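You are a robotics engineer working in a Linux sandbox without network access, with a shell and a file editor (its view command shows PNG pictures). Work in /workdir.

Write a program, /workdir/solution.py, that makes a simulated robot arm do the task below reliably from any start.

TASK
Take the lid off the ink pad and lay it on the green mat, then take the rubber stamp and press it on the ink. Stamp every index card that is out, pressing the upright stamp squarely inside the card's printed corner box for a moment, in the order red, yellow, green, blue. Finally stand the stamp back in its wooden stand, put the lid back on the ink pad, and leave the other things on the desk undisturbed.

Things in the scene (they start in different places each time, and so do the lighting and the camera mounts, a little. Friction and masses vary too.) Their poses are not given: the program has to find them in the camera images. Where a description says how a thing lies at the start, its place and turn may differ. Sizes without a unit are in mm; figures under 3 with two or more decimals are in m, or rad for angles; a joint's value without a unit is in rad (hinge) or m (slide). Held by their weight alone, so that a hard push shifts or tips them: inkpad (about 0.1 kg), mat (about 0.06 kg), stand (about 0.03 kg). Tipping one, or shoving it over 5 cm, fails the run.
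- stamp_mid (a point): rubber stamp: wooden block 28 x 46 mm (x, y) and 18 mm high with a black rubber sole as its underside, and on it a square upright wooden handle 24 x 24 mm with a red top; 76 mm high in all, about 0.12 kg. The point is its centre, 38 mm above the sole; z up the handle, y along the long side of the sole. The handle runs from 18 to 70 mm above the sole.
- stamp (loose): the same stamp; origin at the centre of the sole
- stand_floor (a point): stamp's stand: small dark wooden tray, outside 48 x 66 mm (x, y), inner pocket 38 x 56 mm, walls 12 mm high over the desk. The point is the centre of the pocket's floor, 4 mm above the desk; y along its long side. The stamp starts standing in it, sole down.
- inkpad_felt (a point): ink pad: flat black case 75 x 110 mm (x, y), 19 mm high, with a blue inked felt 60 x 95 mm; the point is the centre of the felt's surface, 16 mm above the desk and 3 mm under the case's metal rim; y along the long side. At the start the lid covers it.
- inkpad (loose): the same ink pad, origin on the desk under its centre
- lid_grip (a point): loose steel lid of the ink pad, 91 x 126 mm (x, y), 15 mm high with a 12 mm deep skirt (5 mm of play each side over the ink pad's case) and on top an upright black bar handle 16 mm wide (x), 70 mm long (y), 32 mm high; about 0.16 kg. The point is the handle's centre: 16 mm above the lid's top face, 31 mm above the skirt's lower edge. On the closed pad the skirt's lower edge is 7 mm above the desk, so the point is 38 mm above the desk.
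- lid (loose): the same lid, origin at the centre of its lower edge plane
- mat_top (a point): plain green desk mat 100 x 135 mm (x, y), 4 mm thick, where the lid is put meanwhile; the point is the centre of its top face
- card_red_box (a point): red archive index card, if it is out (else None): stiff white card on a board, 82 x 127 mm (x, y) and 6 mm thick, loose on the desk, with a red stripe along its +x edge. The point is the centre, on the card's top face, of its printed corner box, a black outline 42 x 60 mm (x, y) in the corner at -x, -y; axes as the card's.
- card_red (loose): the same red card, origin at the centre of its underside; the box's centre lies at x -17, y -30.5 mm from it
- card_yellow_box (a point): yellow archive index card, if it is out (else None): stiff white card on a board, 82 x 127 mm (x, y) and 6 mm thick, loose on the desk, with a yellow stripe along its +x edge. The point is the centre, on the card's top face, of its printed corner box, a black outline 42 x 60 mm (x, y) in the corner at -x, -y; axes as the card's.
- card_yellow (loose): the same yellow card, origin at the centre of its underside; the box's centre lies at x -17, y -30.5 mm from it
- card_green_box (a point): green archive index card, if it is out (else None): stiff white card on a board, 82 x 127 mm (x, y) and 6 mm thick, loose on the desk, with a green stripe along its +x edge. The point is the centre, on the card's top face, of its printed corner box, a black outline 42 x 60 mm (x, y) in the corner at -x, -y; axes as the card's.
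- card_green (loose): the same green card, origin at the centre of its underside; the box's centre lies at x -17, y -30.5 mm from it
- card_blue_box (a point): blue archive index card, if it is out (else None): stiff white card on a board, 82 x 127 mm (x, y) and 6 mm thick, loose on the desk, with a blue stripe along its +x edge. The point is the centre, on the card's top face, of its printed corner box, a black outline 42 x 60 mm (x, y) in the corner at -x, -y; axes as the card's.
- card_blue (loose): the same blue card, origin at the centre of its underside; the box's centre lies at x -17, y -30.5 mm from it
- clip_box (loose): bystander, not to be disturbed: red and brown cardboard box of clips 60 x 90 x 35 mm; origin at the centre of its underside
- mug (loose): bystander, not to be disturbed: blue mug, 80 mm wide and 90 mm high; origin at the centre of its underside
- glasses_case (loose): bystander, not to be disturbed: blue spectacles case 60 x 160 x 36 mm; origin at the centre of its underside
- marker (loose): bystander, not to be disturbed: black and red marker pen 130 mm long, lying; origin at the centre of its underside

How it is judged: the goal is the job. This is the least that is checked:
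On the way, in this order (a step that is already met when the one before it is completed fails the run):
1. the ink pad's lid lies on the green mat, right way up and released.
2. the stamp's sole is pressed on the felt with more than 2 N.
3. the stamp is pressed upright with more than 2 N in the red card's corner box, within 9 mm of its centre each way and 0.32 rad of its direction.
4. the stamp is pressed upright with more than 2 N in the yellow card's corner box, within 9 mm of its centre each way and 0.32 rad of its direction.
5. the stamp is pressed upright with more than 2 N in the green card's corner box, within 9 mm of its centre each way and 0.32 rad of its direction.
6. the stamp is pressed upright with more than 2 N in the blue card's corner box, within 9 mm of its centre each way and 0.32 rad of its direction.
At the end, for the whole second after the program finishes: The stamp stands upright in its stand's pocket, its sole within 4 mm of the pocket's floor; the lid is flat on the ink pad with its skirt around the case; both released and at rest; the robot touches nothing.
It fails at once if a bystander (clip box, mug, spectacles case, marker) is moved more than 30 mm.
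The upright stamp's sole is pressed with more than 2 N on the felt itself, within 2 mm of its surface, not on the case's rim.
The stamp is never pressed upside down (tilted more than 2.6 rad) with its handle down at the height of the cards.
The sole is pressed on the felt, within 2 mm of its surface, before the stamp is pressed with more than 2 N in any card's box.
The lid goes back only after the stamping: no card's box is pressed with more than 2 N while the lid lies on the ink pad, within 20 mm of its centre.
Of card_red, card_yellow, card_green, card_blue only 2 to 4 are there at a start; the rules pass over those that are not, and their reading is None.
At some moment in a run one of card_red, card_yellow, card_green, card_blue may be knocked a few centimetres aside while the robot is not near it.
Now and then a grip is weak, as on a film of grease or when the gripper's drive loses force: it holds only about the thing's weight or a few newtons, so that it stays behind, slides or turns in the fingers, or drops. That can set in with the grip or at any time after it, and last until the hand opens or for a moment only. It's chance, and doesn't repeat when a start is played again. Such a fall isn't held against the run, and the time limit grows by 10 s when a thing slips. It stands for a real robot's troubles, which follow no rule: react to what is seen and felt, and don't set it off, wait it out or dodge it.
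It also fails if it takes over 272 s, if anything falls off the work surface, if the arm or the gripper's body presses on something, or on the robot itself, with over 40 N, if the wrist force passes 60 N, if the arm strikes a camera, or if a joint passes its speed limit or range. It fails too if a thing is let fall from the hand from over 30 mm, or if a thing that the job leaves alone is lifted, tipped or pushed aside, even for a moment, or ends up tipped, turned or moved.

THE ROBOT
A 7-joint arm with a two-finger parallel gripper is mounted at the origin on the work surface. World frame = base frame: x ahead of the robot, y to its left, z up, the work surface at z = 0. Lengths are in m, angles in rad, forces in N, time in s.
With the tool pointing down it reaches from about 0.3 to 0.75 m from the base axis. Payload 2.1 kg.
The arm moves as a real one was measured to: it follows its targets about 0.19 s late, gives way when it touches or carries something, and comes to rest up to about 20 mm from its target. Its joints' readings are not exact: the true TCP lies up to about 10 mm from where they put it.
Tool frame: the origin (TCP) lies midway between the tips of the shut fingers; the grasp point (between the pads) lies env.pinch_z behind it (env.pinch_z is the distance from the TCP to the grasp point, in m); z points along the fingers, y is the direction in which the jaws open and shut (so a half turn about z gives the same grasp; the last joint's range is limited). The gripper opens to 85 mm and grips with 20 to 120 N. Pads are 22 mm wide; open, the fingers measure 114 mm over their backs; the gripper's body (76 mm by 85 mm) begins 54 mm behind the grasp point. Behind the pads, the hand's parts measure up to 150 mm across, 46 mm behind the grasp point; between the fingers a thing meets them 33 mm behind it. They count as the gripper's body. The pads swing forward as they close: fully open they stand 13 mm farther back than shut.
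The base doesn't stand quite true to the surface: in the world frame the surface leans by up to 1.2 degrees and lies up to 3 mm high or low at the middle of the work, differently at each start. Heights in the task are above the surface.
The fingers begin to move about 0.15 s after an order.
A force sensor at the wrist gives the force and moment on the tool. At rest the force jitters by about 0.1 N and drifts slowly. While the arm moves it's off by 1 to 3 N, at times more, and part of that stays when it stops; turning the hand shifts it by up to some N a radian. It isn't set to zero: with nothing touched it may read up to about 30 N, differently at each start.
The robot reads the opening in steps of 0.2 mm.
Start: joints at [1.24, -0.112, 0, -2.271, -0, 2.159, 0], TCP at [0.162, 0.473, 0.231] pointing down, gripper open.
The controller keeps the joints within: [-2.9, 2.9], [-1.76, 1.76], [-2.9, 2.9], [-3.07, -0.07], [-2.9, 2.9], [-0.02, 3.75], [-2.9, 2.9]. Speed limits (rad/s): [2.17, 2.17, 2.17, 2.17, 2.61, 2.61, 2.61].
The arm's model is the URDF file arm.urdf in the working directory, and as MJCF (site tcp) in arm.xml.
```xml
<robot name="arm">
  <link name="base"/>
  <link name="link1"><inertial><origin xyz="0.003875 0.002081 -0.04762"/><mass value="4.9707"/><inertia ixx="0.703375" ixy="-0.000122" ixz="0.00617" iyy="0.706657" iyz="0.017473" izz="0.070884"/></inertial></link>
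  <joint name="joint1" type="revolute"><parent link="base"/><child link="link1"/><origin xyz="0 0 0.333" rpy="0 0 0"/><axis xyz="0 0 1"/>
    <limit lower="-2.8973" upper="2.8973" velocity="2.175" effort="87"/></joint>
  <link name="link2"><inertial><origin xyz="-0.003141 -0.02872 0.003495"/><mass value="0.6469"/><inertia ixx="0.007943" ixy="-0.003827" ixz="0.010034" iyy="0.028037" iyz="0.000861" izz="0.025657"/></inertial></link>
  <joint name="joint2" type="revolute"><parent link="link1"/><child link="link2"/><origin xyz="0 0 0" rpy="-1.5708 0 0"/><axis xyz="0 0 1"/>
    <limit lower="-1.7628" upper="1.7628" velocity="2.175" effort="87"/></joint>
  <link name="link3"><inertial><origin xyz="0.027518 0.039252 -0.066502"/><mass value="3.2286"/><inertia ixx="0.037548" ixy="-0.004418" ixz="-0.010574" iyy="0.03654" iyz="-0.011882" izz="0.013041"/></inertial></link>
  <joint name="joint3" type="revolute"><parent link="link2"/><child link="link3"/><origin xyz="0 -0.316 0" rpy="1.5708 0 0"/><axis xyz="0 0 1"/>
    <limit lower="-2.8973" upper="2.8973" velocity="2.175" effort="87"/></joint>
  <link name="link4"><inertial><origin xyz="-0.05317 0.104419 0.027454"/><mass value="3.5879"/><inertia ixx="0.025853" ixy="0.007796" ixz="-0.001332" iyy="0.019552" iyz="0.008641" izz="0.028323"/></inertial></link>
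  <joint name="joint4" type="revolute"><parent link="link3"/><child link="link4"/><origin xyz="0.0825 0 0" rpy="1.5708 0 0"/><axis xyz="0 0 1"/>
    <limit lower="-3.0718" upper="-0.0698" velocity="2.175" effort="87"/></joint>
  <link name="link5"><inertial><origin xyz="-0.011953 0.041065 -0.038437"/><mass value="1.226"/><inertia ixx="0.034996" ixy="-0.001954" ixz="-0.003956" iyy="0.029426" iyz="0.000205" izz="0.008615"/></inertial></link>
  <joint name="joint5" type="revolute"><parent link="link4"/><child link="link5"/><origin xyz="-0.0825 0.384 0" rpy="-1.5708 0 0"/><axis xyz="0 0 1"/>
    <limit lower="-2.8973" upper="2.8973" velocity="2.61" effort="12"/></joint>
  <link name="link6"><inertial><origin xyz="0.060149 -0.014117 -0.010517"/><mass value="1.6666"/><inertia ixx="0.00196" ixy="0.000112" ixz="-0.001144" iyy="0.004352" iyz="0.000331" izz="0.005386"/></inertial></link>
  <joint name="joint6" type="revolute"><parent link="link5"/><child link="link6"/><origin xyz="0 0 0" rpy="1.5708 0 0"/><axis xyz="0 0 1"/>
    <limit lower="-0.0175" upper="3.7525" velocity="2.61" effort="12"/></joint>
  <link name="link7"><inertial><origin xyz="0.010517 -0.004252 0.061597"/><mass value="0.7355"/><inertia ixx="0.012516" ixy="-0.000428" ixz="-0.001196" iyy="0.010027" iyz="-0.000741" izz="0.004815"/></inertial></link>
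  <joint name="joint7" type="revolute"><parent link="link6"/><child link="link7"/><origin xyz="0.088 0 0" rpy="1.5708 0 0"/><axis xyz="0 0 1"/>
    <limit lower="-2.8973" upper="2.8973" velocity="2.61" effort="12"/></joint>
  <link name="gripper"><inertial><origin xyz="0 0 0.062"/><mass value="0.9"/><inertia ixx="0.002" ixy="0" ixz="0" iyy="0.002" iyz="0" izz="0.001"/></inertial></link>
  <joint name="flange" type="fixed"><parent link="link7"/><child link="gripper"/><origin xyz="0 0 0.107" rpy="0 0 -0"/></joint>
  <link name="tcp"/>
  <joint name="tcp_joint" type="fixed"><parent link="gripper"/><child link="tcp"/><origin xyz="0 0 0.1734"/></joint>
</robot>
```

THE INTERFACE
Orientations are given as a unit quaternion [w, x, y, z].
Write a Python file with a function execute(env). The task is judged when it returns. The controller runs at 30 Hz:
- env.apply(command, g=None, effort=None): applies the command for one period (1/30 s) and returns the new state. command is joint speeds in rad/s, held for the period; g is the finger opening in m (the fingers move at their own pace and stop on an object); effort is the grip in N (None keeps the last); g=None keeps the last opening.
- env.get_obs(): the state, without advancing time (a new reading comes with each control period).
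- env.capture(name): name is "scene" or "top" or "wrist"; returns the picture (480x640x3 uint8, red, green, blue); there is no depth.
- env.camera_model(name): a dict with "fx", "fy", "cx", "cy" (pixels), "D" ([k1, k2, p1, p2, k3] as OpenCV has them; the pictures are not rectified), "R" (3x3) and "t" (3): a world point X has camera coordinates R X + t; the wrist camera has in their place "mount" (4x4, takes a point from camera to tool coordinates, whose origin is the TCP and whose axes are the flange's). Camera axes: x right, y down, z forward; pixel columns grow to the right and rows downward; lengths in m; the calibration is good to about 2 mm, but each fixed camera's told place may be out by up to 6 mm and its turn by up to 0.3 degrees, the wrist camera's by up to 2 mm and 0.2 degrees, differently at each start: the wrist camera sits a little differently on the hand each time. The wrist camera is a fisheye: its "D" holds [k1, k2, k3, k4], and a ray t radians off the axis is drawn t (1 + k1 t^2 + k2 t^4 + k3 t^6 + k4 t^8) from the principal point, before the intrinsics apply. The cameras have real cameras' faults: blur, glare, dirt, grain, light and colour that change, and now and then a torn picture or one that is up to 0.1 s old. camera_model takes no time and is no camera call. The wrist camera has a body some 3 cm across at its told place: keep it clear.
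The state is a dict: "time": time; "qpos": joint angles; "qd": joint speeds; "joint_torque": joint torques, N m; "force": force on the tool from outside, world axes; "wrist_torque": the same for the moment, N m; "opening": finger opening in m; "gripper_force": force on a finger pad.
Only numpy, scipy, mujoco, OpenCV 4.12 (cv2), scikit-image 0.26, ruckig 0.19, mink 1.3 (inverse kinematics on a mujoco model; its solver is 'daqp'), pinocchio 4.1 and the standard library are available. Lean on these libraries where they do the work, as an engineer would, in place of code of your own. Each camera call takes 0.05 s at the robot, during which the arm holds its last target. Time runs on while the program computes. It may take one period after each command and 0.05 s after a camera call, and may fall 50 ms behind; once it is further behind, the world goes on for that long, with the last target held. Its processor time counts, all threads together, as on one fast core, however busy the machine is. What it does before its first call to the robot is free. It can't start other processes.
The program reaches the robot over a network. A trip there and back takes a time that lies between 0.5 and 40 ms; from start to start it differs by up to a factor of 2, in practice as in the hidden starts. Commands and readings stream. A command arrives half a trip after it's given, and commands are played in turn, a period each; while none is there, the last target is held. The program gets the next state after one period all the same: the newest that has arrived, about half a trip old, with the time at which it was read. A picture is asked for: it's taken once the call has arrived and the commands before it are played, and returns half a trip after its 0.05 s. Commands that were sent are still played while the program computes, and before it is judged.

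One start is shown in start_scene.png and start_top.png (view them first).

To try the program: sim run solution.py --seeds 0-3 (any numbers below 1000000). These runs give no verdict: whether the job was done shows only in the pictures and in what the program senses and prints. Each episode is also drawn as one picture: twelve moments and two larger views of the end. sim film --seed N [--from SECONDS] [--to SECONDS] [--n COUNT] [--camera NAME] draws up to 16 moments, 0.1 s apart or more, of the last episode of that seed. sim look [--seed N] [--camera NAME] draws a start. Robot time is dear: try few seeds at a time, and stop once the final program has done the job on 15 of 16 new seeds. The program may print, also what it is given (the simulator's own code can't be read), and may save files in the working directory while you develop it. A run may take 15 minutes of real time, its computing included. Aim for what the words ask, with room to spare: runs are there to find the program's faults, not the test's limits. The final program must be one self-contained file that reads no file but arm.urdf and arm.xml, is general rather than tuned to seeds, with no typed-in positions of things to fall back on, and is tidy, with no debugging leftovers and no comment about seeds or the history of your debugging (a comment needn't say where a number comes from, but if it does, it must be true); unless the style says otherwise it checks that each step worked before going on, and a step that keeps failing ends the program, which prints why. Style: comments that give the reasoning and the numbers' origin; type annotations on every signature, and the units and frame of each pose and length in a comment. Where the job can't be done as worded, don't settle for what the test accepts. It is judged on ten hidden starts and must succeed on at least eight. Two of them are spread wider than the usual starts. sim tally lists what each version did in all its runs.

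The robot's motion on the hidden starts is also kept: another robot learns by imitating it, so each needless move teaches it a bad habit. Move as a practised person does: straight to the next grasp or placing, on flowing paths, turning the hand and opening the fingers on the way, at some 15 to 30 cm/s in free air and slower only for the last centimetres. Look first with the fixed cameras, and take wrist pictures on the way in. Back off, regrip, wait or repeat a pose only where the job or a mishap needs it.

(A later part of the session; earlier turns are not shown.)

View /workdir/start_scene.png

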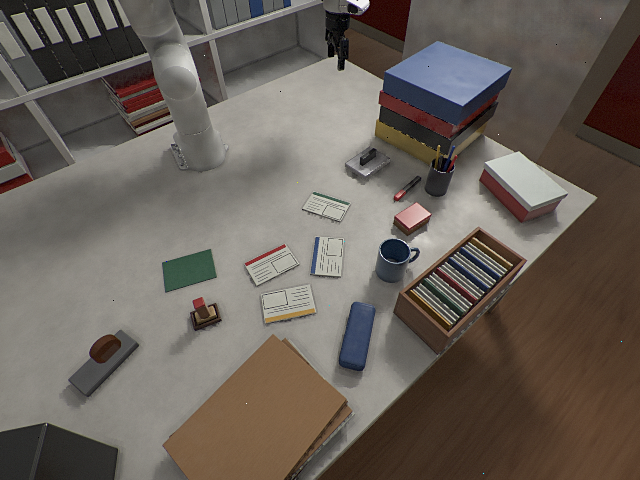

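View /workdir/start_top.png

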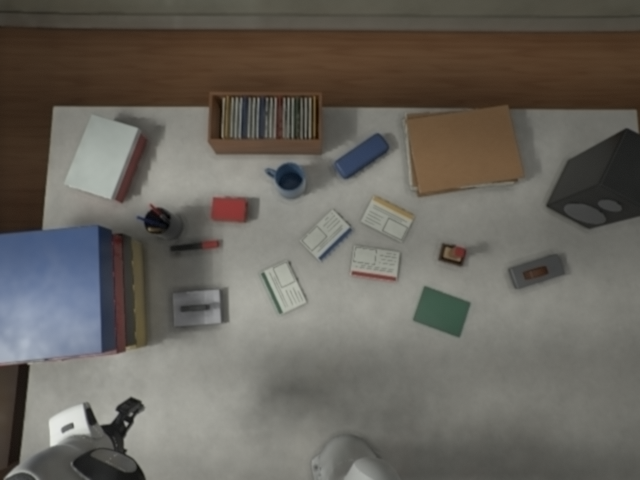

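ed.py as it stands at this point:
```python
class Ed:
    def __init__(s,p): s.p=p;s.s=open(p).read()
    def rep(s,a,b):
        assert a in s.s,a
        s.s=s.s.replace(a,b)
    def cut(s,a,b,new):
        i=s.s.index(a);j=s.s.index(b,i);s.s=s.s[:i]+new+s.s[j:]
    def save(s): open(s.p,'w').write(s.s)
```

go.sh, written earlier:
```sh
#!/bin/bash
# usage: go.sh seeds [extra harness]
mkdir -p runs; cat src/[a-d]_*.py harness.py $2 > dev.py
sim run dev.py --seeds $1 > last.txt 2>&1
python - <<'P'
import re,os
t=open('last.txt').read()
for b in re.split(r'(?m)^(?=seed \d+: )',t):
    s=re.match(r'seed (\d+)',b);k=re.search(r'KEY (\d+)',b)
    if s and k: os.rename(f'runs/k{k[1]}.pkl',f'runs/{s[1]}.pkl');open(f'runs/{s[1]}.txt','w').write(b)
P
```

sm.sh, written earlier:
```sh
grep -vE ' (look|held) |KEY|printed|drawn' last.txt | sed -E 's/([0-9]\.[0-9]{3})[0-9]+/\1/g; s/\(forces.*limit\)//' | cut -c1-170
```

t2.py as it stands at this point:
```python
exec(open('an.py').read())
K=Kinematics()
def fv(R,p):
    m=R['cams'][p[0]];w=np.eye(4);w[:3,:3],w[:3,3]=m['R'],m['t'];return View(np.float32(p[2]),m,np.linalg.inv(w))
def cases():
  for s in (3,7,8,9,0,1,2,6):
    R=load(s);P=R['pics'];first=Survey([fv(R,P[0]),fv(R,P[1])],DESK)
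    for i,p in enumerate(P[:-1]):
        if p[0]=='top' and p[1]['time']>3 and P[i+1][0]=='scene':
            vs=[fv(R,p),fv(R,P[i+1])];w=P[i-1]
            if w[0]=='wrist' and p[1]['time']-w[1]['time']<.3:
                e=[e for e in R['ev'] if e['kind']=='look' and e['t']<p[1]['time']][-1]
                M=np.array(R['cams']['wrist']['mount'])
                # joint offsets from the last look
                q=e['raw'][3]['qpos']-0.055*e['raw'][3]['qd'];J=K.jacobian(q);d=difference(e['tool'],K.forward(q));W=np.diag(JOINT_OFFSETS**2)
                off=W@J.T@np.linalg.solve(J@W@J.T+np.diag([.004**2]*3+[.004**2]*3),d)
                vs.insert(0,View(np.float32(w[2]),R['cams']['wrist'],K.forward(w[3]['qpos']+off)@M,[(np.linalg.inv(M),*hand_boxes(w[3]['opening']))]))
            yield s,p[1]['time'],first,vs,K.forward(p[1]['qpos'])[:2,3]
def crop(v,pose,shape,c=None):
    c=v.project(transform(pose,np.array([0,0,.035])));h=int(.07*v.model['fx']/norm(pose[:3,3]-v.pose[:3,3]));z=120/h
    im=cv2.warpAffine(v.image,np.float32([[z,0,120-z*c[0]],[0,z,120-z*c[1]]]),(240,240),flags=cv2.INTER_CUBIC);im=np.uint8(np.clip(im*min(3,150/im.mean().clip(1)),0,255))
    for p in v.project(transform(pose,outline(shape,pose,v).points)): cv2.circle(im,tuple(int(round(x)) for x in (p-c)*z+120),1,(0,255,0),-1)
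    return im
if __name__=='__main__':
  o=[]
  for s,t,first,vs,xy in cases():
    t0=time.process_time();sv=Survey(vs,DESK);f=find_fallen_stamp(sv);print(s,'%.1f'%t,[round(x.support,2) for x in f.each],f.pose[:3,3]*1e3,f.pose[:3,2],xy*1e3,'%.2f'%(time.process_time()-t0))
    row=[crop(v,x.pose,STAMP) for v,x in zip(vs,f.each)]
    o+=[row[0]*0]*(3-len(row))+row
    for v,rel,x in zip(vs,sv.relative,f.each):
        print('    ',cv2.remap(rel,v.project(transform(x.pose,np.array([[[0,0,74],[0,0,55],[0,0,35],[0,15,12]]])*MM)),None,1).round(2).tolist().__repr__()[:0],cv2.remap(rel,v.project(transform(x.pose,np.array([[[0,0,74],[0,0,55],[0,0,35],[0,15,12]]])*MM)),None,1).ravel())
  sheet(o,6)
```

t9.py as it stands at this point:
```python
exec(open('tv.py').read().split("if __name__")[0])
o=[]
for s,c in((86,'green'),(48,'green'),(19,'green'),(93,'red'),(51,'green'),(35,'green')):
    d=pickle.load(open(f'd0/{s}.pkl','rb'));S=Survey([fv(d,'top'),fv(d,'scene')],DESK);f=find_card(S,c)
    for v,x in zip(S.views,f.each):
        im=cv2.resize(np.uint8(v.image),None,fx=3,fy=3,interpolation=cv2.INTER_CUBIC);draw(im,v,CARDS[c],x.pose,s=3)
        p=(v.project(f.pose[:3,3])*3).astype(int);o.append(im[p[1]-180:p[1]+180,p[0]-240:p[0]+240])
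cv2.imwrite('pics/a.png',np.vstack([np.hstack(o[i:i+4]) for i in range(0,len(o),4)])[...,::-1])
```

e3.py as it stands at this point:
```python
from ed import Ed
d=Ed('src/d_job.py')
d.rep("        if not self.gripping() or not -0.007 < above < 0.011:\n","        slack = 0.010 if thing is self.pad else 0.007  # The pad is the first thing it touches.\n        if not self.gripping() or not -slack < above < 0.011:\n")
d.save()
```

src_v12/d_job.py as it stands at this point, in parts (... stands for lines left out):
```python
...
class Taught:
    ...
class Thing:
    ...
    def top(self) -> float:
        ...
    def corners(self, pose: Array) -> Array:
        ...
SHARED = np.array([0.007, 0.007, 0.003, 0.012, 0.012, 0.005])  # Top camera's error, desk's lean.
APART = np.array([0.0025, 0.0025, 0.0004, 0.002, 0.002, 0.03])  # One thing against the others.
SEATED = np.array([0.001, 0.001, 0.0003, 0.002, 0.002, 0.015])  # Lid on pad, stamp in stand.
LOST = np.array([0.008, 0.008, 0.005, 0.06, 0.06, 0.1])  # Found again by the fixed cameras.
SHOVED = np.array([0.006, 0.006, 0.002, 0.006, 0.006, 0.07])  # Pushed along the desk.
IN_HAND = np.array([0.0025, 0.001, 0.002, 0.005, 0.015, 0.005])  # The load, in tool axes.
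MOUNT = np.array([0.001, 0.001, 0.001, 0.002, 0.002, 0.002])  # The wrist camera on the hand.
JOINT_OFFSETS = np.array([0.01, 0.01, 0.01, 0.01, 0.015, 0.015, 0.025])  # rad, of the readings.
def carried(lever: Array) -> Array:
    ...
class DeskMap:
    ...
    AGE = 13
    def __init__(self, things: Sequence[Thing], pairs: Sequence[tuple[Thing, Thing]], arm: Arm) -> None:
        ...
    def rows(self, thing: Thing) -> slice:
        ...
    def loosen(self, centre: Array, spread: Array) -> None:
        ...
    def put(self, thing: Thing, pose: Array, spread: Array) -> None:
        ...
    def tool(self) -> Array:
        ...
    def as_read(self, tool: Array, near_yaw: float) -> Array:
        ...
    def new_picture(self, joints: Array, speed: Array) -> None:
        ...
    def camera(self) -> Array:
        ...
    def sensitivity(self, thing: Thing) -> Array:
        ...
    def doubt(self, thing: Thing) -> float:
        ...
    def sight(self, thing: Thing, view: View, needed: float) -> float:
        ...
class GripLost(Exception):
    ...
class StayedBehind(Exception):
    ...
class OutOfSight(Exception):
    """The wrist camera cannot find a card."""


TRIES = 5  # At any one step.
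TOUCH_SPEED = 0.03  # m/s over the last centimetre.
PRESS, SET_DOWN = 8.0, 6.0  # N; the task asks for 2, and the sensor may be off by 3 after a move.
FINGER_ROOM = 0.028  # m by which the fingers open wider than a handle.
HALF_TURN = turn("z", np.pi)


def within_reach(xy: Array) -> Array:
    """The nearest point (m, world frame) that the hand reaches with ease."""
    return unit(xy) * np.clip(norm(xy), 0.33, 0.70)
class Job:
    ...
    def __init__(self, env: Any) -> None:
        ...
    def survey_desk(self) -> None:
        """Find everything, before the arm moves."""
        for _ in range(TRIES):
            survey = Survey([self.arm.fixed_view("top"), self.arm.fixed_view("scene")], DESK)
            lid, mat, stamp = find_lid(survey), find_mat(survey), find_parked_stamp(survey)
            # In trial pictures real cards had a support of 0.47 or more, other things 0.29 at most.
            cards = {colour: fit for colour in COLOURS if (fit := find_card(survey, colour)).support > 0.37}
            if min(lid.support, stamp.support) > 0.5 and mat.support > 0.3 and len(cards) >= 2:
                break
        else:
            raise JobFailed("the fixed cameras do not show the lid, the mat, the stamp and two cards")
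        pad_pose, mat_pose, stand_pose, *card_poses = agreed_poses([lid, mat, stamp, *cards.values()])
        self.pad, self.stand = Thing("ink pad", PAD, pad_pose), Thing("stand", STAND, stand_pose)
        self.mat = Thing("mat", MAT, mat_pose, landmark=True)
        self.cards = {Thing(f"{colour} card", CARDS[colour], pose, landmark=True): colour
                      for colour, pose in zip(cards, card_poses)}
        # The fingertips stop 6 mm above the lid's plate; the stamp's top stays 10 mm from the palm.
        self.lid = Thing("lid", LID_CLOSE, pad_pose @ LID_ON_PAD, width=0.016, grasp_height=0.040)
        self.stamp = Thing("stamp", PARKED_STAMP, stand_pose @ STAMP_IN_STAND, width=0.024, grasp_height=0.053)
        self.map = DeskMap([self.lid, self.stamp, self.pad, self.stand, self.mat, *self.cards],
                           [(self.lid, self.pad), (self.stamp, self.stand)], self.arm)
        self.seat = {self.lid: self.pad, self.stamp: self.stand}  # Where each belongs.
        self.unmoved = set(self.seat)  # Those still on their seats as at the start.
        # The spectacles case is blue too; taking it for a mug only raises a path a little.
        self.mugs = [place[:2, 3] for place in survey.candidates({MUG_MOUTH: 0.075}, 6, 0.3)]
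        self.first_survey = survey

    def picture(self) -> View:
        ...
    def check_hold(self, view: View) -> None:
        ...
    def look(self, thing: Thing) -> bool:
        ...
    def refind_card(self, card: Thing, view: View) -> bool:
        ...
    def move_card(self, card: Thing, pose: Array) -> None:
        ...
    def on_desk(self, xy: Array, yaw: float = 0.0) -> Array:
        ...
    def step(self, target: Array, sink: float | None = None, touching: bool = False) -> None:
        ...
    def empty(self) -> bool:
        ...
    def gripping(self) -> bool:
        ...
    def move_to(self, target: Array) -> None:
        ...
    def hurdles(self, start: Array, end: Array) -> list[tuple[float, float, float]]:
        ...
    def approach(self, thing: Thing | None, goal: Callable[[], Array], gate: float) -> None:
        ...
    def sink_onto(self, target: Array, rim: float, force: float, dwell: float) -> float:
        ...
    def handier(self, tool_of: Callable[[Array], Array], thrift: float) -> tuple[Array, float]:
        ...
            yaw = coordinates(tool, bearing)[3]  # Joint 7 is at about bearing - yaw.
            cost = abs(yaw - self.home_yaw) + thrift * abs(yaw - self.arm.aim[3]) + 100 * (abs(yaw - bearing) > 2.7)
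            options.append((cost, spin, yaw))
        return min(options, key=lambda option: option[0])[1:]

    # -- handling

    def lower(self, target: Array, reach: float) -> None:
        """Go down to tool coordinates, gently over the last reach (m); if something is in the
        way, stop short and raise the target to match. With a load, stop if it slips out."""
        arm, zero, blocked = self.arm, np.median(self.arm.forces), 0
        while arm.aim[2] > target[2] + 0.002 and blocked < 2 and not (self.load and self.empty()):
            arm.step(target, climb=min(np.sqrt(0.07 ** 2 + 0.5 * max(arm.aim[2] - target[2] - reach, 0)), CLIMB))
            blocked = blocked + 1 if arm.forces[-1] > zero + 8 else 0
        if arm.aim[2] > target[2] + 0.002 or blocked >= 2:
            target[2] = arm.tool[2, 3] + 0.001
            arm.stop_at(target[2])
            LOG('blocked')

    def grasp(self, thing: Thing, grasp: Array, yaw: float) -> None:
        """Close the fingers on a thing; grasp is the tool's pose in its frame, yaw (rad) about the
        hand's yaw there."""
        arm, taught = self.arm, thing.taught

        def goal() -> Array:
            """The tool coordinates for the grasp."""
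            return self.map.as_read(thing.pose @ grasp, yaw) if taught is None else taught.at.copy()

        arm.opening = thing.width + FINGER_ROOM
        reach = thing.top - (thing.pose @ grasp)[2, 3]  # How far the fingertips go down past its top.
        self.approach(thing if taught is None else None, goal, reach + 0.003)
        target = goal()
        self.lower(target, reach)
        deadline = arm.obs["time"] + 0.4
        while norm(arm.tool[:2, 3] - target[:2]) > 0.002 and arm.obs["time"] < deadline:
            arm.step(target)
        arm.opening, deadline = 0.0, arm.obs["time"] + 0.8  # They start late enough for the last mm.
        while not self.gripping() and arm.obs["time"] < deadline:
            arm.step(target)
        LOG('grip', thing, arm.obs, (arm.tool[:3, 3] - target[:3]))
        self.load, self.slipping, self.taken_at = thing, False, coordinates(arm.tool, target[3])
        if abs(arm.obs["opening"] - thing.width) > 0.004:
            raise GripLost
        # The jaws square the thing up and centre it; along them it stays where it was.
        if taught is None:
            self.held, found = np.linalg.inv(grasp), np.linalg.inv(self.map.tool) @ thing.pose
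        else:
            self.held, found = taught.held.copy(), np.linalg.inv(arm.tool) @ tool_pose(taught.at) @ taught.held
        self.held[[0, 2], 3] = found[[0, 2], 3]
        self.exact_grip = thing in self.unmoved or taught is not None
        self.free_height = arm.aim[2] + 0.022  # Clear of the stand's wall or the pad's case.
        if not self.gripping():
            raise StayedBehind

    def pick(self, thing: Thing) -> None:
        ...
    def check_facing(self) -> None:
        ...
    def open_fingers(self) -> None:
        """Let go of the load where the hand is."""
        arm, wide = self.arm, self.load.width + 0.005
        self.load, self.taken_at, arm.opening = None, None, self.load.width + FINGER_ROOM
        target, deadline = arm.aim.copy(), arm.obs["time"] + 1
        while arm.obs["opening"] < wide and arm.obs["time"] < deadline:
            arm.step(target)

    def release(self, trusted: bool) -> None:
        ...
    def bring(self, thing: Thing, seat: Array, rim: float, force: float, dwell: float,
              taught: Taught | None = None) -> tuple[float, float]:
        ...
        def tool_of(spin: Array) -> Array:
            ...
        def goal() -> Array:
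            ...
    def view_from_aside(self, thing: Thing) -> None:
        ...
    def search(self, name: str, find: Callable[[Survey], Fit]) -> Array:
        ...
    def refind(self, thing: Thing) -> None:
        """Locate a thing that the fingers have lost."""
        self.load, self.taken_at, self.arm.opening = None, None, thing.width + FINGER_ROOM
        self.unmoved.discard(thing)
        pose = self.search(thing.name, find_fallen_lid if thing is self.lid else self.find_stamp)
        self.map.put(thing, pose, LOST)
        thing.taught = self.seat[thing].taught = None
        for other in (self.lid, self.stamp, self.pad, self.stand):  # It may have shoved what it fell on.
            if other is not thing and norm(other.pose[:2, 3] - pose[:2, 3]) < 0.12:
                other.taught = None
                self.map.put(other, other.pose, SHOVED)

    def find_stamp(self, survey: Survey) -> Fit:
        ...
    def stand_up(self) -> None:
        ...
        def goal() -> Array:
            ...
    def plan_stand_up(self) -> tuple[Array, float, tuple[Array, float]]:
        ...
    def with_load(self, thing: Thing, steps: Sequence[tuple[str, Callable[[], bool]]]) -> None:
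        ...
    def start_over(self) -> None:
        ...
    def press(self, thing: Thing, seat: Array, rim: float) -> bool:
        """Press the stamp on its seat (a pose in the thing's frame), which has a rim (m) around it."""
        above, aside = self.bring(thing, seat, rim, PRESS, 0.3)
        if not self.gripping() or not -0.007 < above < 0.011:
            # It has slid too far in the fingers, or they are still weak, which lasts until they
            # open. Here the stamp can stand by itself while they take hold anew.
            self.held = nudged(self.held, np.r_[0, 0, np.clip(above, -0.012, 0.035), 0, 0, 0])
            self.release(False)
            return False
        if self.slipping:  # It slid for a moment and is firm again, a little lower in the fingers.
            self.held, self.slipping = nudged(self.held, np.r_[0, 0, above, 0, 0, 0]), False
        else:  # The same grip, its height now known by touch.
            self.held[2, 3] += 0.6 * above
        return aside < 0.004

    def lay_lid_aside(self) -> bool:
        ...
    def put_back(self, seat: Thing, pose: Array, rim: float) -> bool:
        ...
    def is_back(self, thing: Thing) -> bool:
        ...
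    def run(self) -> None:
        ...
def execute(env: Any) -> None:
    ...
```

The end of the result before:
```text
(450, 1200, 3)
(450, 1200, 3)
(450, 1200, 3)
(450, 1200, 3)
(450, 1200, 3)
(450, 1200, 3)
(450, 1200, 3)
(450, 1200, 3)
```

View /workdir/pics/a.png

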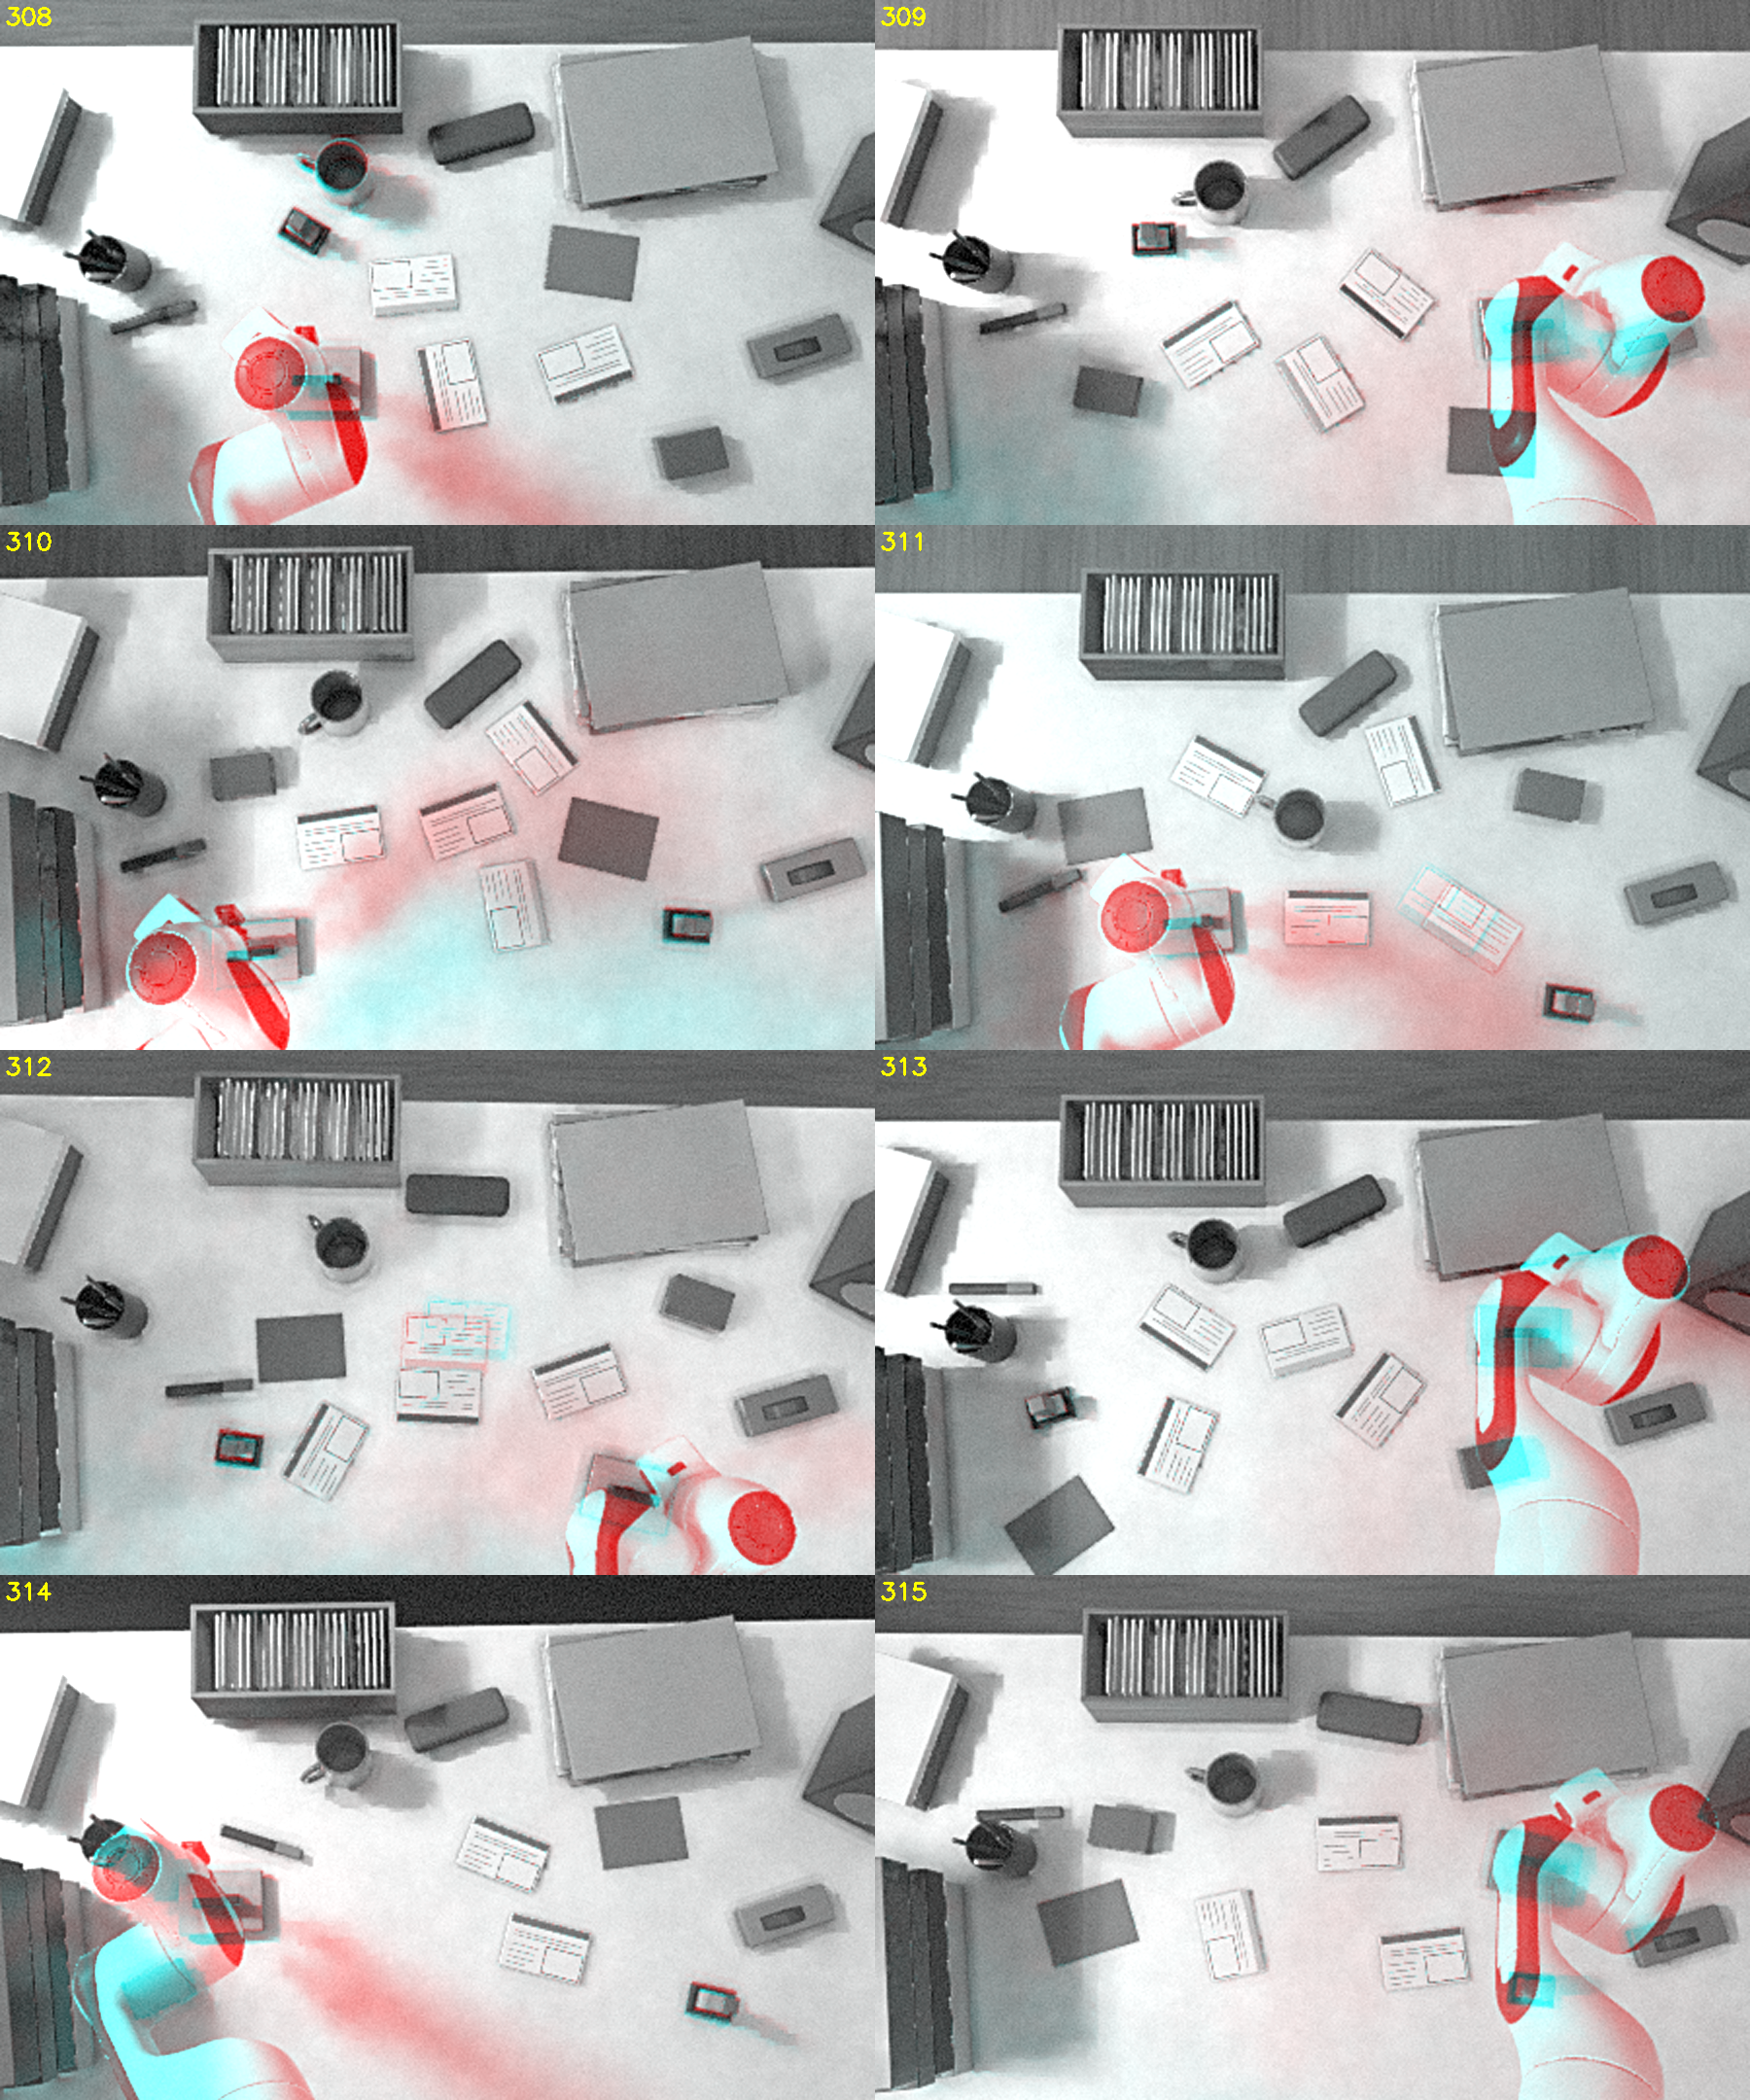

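```bash
cd /workdir && sim film --seed 308 --from 7.2 --to 11.7 --n 16 --camera wrist | sed 's/picture: //' > /tmp/p; cp $(cat /tmp/p) pics/b.png;  sim film --seed 308 --from 8 --to 26.75 --n 16 --camera scene | sed 's/picture: //' > /tmp/p; cp $(cat /tmp/p) pics/c.png; ./go.sh 308; sh sm.sh; python - <<'E'
exec(open('t2.py').read().split("if __name__")[0])
R=load(308);P=R['pics'];S=Survey([fv(R,P[0]),fv(R,P[1])],DESK)
print([m[:2,3].round(3).tolist() for m in S.candidates({MUG_MOUTH:.075},6,.3)],find_parked_stamp(S).pose[:2,3])
motion(R,f='pics/a.png')
E
sim tally | tail -2
```

View /workdir/pics/b.png

View /workdir/pics/a.png

```text
seed 308: ran (34.94 s, 0.28 s of it while the program computed)
  peaks : {'wrist_N': 11.18, 'joint_speed': 0.58}
    3.29 grip lid 0.014 60.237 [-0.6  0.   1.2]
    6.52 touch 6.154 [-0.9 -0.6  1.4]
    Done at 6.8 s: lay the lid on the mat.
    10.45 grip stamp 0.024 56.821 [-0.2 -0.2  1.7]
    13.16 touch 9.928 [ 0.6  2.1 -3.4]
    Done at 13.2 s: ink the stamp.
    16.26 touch 8.909 [-0.1 -0.9 -0.6]
    16.31 TRUTH red card sup 1.00 0.50 xyz [-1.7  3.9 -0.4] yaw -0.003 tilt 0.020
    Done at 16.3 s: stamp the red card.
    19.12 touch 8.068 [ 0.1 -1.1  1.1]
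    19.17 TRUTH yellow card sup 1.00 0.57 xyz [-2.6  3.1  0.5] yaw 0.006 tilt 0.014
    Done at 19.2 s: stamp the yellow card.
    22.00 touch 9.356 [ 0.5 -0.8 -0.6]
    22.05 TRUTH green card sup 1.00 0.62 xyz [-4.4 -0.9 -0.7] yaw -0.005 tilt 0.010
    Done at 22.1 s: stamp the green card.
    25.42 touch 4.801 [ 0.5 -0.4 -0.2]
    Done at 25.6 s: stand the stamp in its stand.
    29.08 grip lid 0.014 61.339 [ 0.  -1.3  2.4]
    32.58 touch 5.433 [ 1.4 -0.2 -0.1]
    Done at 32.8 s: put the lid on the ink pad.
    DONE
1 run
[[0.752, 0.164], [0.796, -0.012], [0.796, -0.056], [0.772, 0.128], [0.316, 0.616], [0.772, 0.2]] [0.67 0.22]
version 20, dev.py: 5 runs, on seeds 64,66,84,203,308; peak wrist force 13 N, highest fall 0 mm, largest shift of a thing to be left alone 7 mm
version 21, solution.py as it stands: 16 runs, on seeds 300-315; peak wrist force 15 N, highest fall 2 mm, largest shift of a thing to be left alone 7 mm
```

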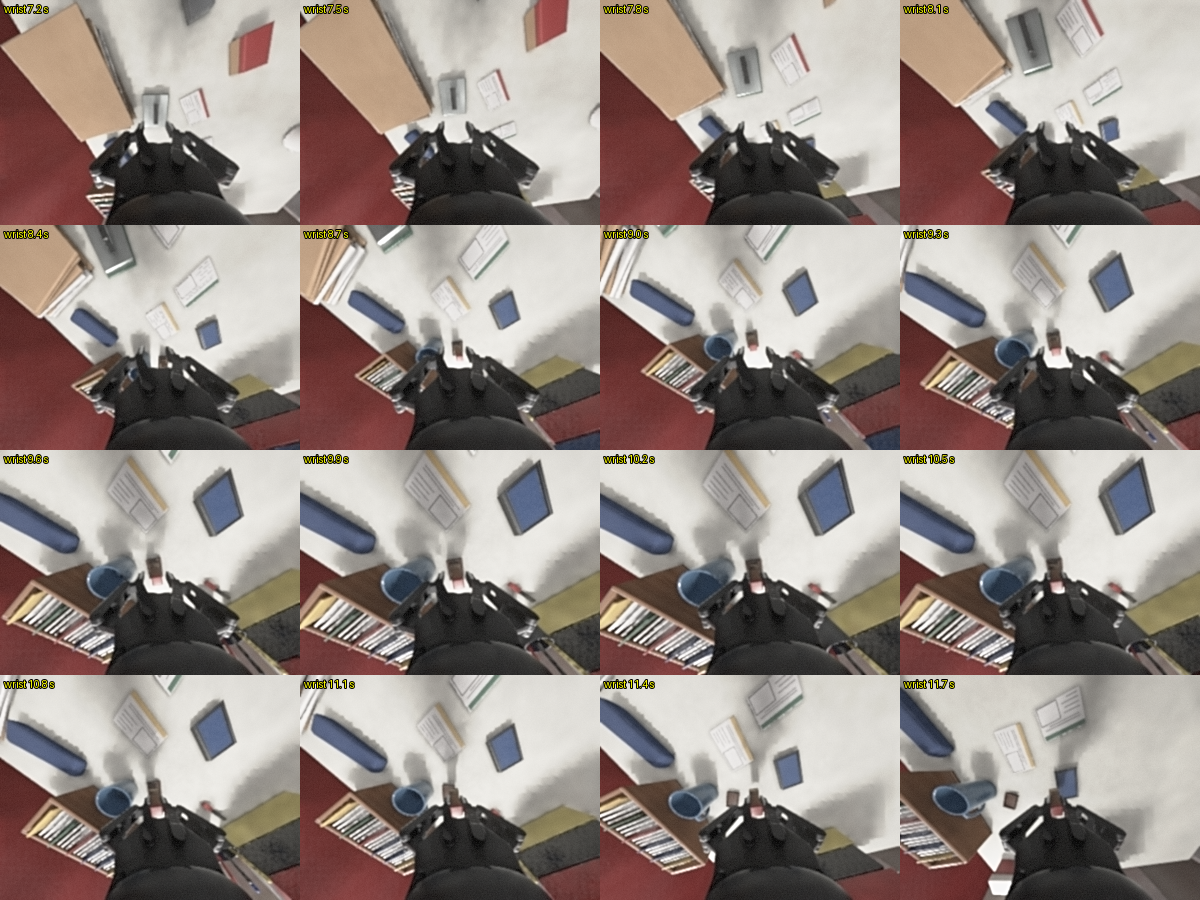

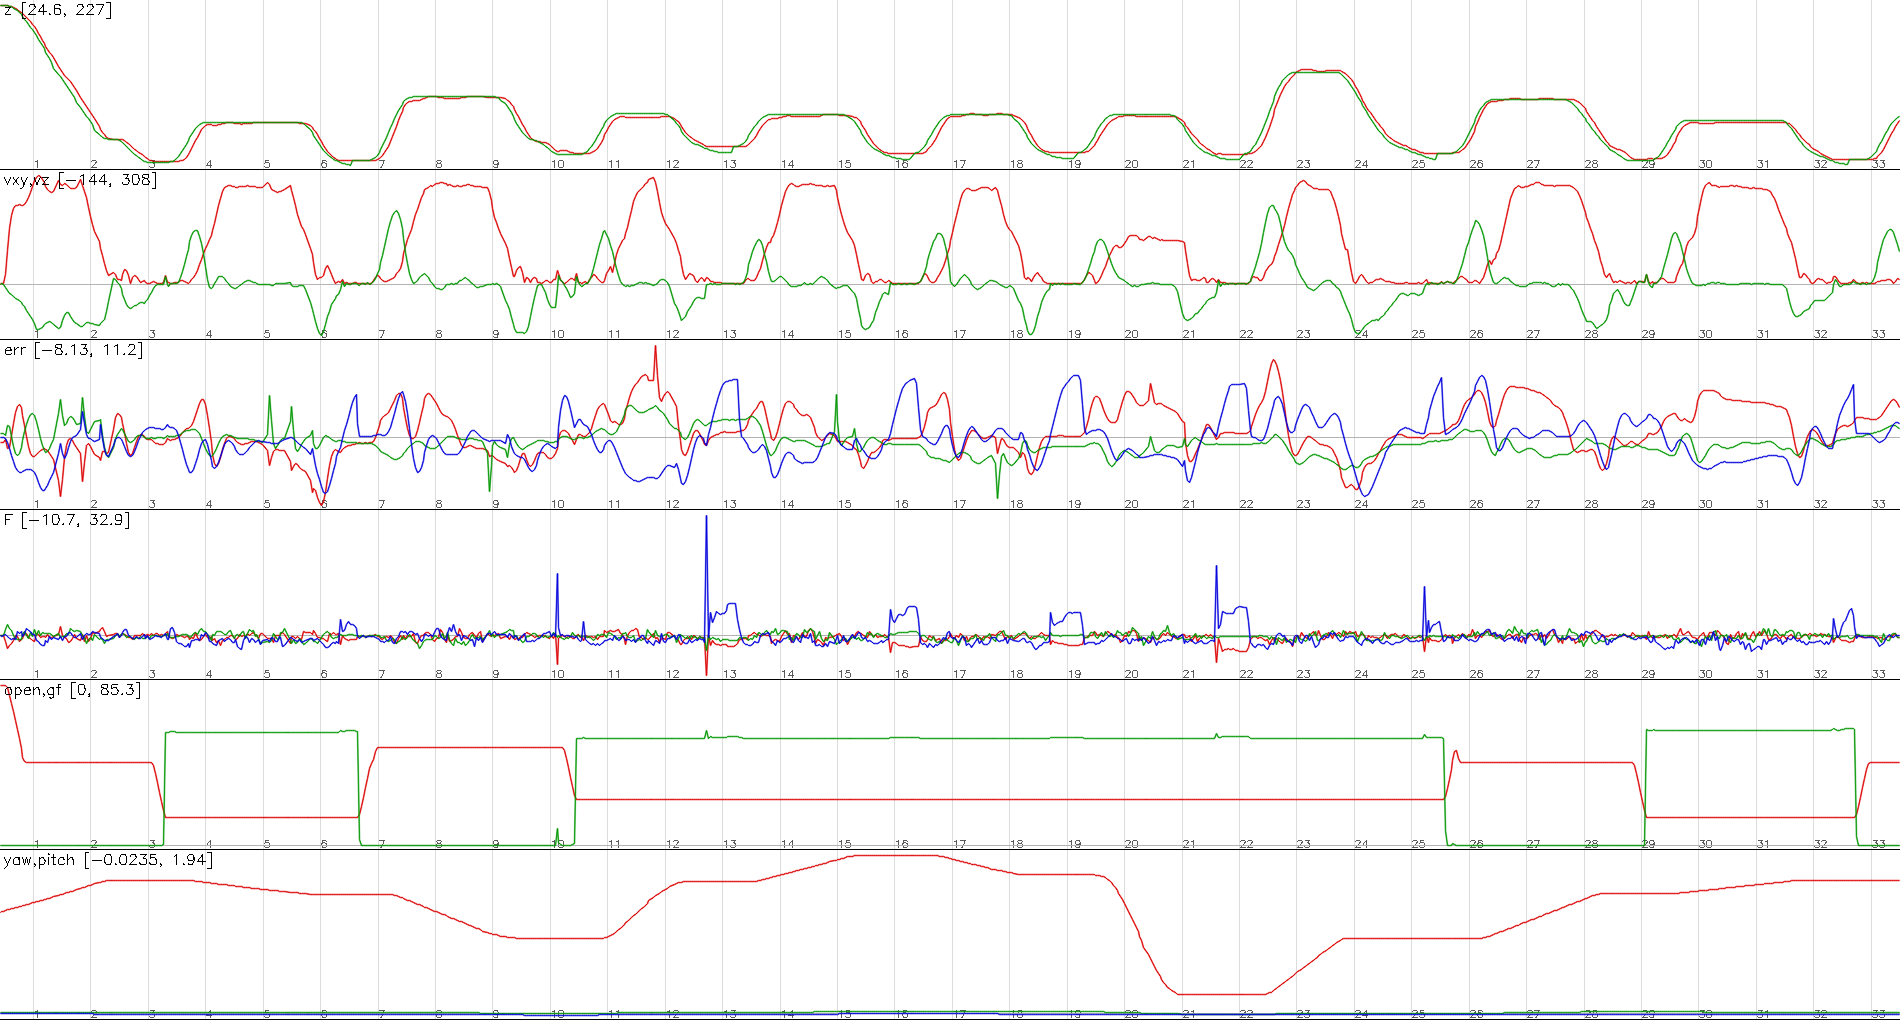

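```bash
cd /workdir && export OMP_NUM_THREADS=1 && cat > e11.py <<'E'
from ed import Ed
d=Ed('src/d_job.py')
d.rep("        # The fingertips stop 6 mm above the lid's plate; the stamp's top stays 10 mm from the palm.\n","""        # The fingertips stop 6 mm above the lid's plate. The stamp is taken high up, so that the
        # hand's widest parts, 46 mm behind the grasp point, stay well above the mug's 90 mm.
""")
d.rep("grasp_height=0.053","grasp_height=0.061")
d.rep("FINGER_ROOM = 0.028  # m by which the fingers open wider than a handle.","FINGER_ROOM, TIGHT_ROOM = 0.028, 0.017  # m by which the fingers open wider than a handle.")
d.rep("        arm.opening = thing.width + FINGER_ROOM\n","        arm.opening = self.opening_for(thing)\n")
d.rep("None, None, self.load.width + FINGER_ROOM","None, None, self.opening_for(self.load)")
d.rep("None, None, thing.width + FINGER_ROOM","None, None, self.opening_for(thing)")
d.rep('''    def lower(self''','''    def opening_for(self, thing: Thing) -> float:
        """How wide (m) to open around a thing's handle; less beside the mug, which the knuckles could clip."""
        place = (self.map.tool if thing is self.load else thing.pose)[:2, 3]
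        return thing.width + (TIGHT_ROOM if any(norm(mug - place) < 0.125 for mug in self.mugs) else FINGER_ROOM)

    def lower(self''')
d.rep("np.clip(above, -0.012, 0.035)","np.clip(above, -0.02, 0.03)")
d.save()
E
python e11.py; ./go.sh 308,54,72; sh sm.sh | grep -v 'Done at'; sim tally | tail -2;  ./go.sh 107 x_d2.py; sh sm.sh | grep -v 'Done at'; sim tally | tail -2
```

```text
seed 308: ran (35.93 s, 0.67 s of it while the program computed)
  peaks : {'wrist_N': 10.41, 'joint_speed': 0.58}
    3.67 grip lid 0.014 60.243 [-0.5  0.1  1.3]
    3.91 WEAK 28.093
    The grip on the lid is weak at 3.9 s; gripping anew.
    4.47 grip lid 0.014 59.581 [-0.1 -0.2 -0.9]
    7.70 touch 5.496 [-1.  -0.7  1. ]
    11.57 grip stamp 0.024 56.721 [-0.1 -0.2  1.3]
    14.21 touch 9.204 [ 0.7  1.9 -3.1]
    17.34 touch 8.511 [-0.2 -0.9 -0.6]
    17.39 TRUTH red card sup 1.00 0.57 xyz [-1.1  4.  -0.6] yaw -0.004 tilt 0.021
    20.17 touch 8.178 [ 0.2 -1.1  1. ]
    20.22 TRUTH yellow card sup 1.00 0.57 xyz [-2.1  3.3  0.7] yaw 0.006 tilt 0.012
    23.02 touch 9.429 [ 0.6 -0.6 -0.5]
    23.07 TRUTH green card sup 1.00 0.64 xyz [-3.6 -1.4 -0.8] yaw -0.005 tilt 0.006
    26.43 touch 4.106 [ 1.6 -0.  -0.1]
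    30.10 grip lid 0.014 61.178 [-0.4 -1.   2.5]
    33.57 touch 5.162 [ 1.6 -0.  -0.1]
    DONE
seed 54: ran (38.14 s, 0.43 s of it while the program computed)
  peaks : {'wrist_N': 11.86, 'joint_speed': 0.62}
    3.04 grip lid 0.014 59.261 [-0.2 -0.8  0.9]
    3.27 WEAK 18.802
    The grip on the lid is weak at 3.3 s; gripping anew.
    3.91 grip lid 0.014 58.981 [-0.  -0.  -0.9]
    7.87 touch 7.116 [ 1.4  1.2 -1.7]
    12.38 grip stamp 0.023 58.478 [ 0.  -0.1  1.1]
    15.42 touch 9.330 [ 2.2 -0.6 -1.5]
    17.66 touch 9.082 [ 0.4 -1.6 -1.1]
    17.71 TRUTH yellow card sup 1.00 0.57 xyz [ 3.5 -1.7 -0.9] yaw 0.005 tilt 0.011
    20.98 touch 7.488 [-0.4  0.5 -1.7]
    21.03 TRUTH green card sup 1.00 0.71 xyz [-1.   0.  -1.5] yaw 0.001 tilt 0.014
    23.43 touch 8.236 [ 0.7 -0.5  0.4]
    23.48 TRUTH blue card sup 1.00 0.50 xyz [-3.1  0.1 -0.5] yaw 0.003 tilt 0.008
    26.75 touch 4.777 [ 1.  -0.8 -0.1]
    30.98 grip lid 0.014 60.676 [-0.2 -0.9  1.8]
    31.25 WEAK 22.925
    The grip on the lid is weak at 31.2 s; gripping anew.
    31.82 grip lid 0.014 60.525 [ 0.7 -0.2 -0.7]
    35.75 touch 6.290 [ 2.  -0.   0.8]
    DONE
seed 72: ran (35.93 s, 0.38 s of it while the program computed)
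  peaks : {'wrist_N': 9.82, 'joint_speed': 0.52}
    4.08 grip lid 0.014 61.223 [-0.3 -0.4  1.3]
    7.63 touch 5.586 [ 0.   0.6 -0.3]
    10.37 grip stamp 0.022 58.724 [ 1.6 -0.1  1.6]
    15.01 touch 7.031 [-0.2 -2.   0.1]
    17.98 touch 8.444 [ 0.5 -1.2 -0.3]
    18.02 TRUTH red card sup 0.38 0.53 xyz [-0.7  2.2 -2.3] yaw -0.012 tilt 0.004
    20.43 touch 7.267 [-0.2 -1.6 -0.5]
    20.48 TRUTH yellow card sup 0.75 0.46 xyz [-1.2  2.3 -0.2] yaw 0.004 tilt 0.002
    23.18 touch 8.913 [ 1.1 -0.9  1.1]
    23.24 TRUTH blue card sup 0.80 0.46 xyz [-1.3 -0.1  0.2] yaw -0.009 tilt 0.006
    26.77 touch 4.114 [-0.5 -1.8 -0.1]
    29.57 grip lid 0.014 62.092 [ 0.5 -0.2  2.1]
    33.58 touch 4.153 [0.2 0.7 0.1]
    DONE
3 run
version 21, solution.py as it stands: 16 runs, on seeds 300-315; peak wrist force 15 N, highest fall 2 mm, largest shift of a thing to be left alone 7 mm
version 22, dev.py: 3 runs, on seeds 54,72,308; peak wrist force 12 N, highest fall 0 mm, largest shift of a thing to be left alone 4 mm
seed 107: ran (90.54 s, 3.39 s of it while the program computed)
  peaks : {'wrist_N': 9.79, 'joint_speed': 0.69}
    4.70 grip lid 0.014 60.889 [-0.1  0.5  1.4]
    8.46 touch 5.249 [ 1.3  0.1 -0.6]
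    11.61 grip stamp 0.023 57.927 [1.7 1.  2. ]
    14.85 touch 9.044 [ 0.4  0.2 -0.3]
    16.08 INJECT
    16.25 WEAK 11.472
    Lost the stamp at 16.6 s; looking for it.
    17.99 search stamp 0.743 [0.8, 0.24, 0.86] [568.5 -60.7  16.5] [-973.7  226.2  -26.8]
    17.99 plan [ 520.4  -49.3    5.5 -228.2  -26.8   12.1] [ 544.    76.     5.5 1338.8  -26.8   12.1]
    20.86 grip stamp 0.022 58.342 [-1.   0.2  1.9]
    22.43 WEAK 19.833
    25.18 touch 6.827 [-0.6 -1.5  3.7]
    26.34 plan [ 545.7   83.5   15.4 1325.4 -630.1   13.8] [ 546.    77.3   37.4 2159.   960.6   15.8]
    28.21 grip stamp 0.022 61.949 [ 0.5 -1.6  1.2]
    33.23 touch 5.917 [-1.9  0.6  3. ]
    36.88 grip stamp 0.022 58.903 [0.2 0.3 0.8]
    37.12 WEAK 28.084
    The grip on the stamp is weak at 37.1 s; gripping anew.
    37.68 grip stamp 0.022 58.655 [-0.6 -0.3 -0.9]
    38.55 facing [96.  19.1]
    40.52 touch 8.324 [-1.6 -0.6  1.8]
    40.58 TRUTH red card sup 0.92 0.75 xyz [ 3.1 -1.6  1.5] yaw 0.005 tilt 0.004
    43.84 touch 8.858 [-0.4  1.7  0.8]
    43.90 TRUTH green card sup 1.00 0.91 xyz [0.9 1.1 0. ] yaw -0.015 tilt 0.012
    46.53 touch 9.541 [-1.1 -0.1 -0.8]
    46.58 TRUTH blue card sup 0.97 0.67 xyz [ 1.1  0.1 -1.9] yaw -0.006 tilt 0.014
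    47.62 INJECT
    47.78 WEAK 2.686
    Lost the stamp at 48.1 s; looking for it.
    49.48 search stamp 0.480 [0.72, 0.0, 0.0] [524.2 328.8  29.8] [  45.1  985.6 -163.2]
    51.62 search stamp 0.670 [0.79, 0.26, 0.58] [511.4 176.7  14. ] [853.3 519.4 -46. ]
    51.62 plan [  544.3   196.8    12.5 -2592.   -656.9    -4.9] [  545.1    83.2    38.9 -1860.3   951.6    -7.7]
    56.72 grip stamp 0.022 58.763 [ 0.3 -0.9  1.7]
    61.81 touch 4.075 [ 0.9 -1.   4.7]
    65.46 grip stamp 0.026 54.404 [0.6 0.9 0.7]
    66.33 facing [72.  20.7]
    68.55 touch 8.348 [-1.3  0.3  6.4]
    Could not stand the stamp in its stand at 70.2 s; trying again.
    71.71 touch 7.909 [-0.1 -0.5  5.8]
    73.17 touch 5.073 [-0.8 -1.1  2.4]
    74.51 touch 5.344 [0.4 1.3 6.7]
    75.91 touch 8.328 [-1.3 -1.1  6.4]
    77.43 search stamp 0.600 [0.9, 0.0, 0.01] [519.8 313.7  29.9] [ 631.7  751.1 -191.6]
    79.93 search stamp 0.547 [0.0, 0.74, 0.32] [566.7 199.8   3.5] [   6.4    7.3 1000. ]
    81.90 search stamp 0.677 [0.79, 0.33] [566.7 199.8   3.5] [   6.3    7.4 1000. ]
    84.13 grip lid 0.014 61.392 [0.1 0.4 1.5]
    88.13 touch 5.299 [ 0.7  0.1 -0.3]
    DONE
1 run
version 22, dev.py: 3 runs, on seeds 54,72,308; peak wrist force 12 N, highest fall 0 mm, largest shift of a thing to be left alone 4 mm
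version 23, dev.py: 1 runs, on seeds 107; peak wrist force 10 N, highest fall 35 mm, largest shift of a thing to be left alone 0 mm
```

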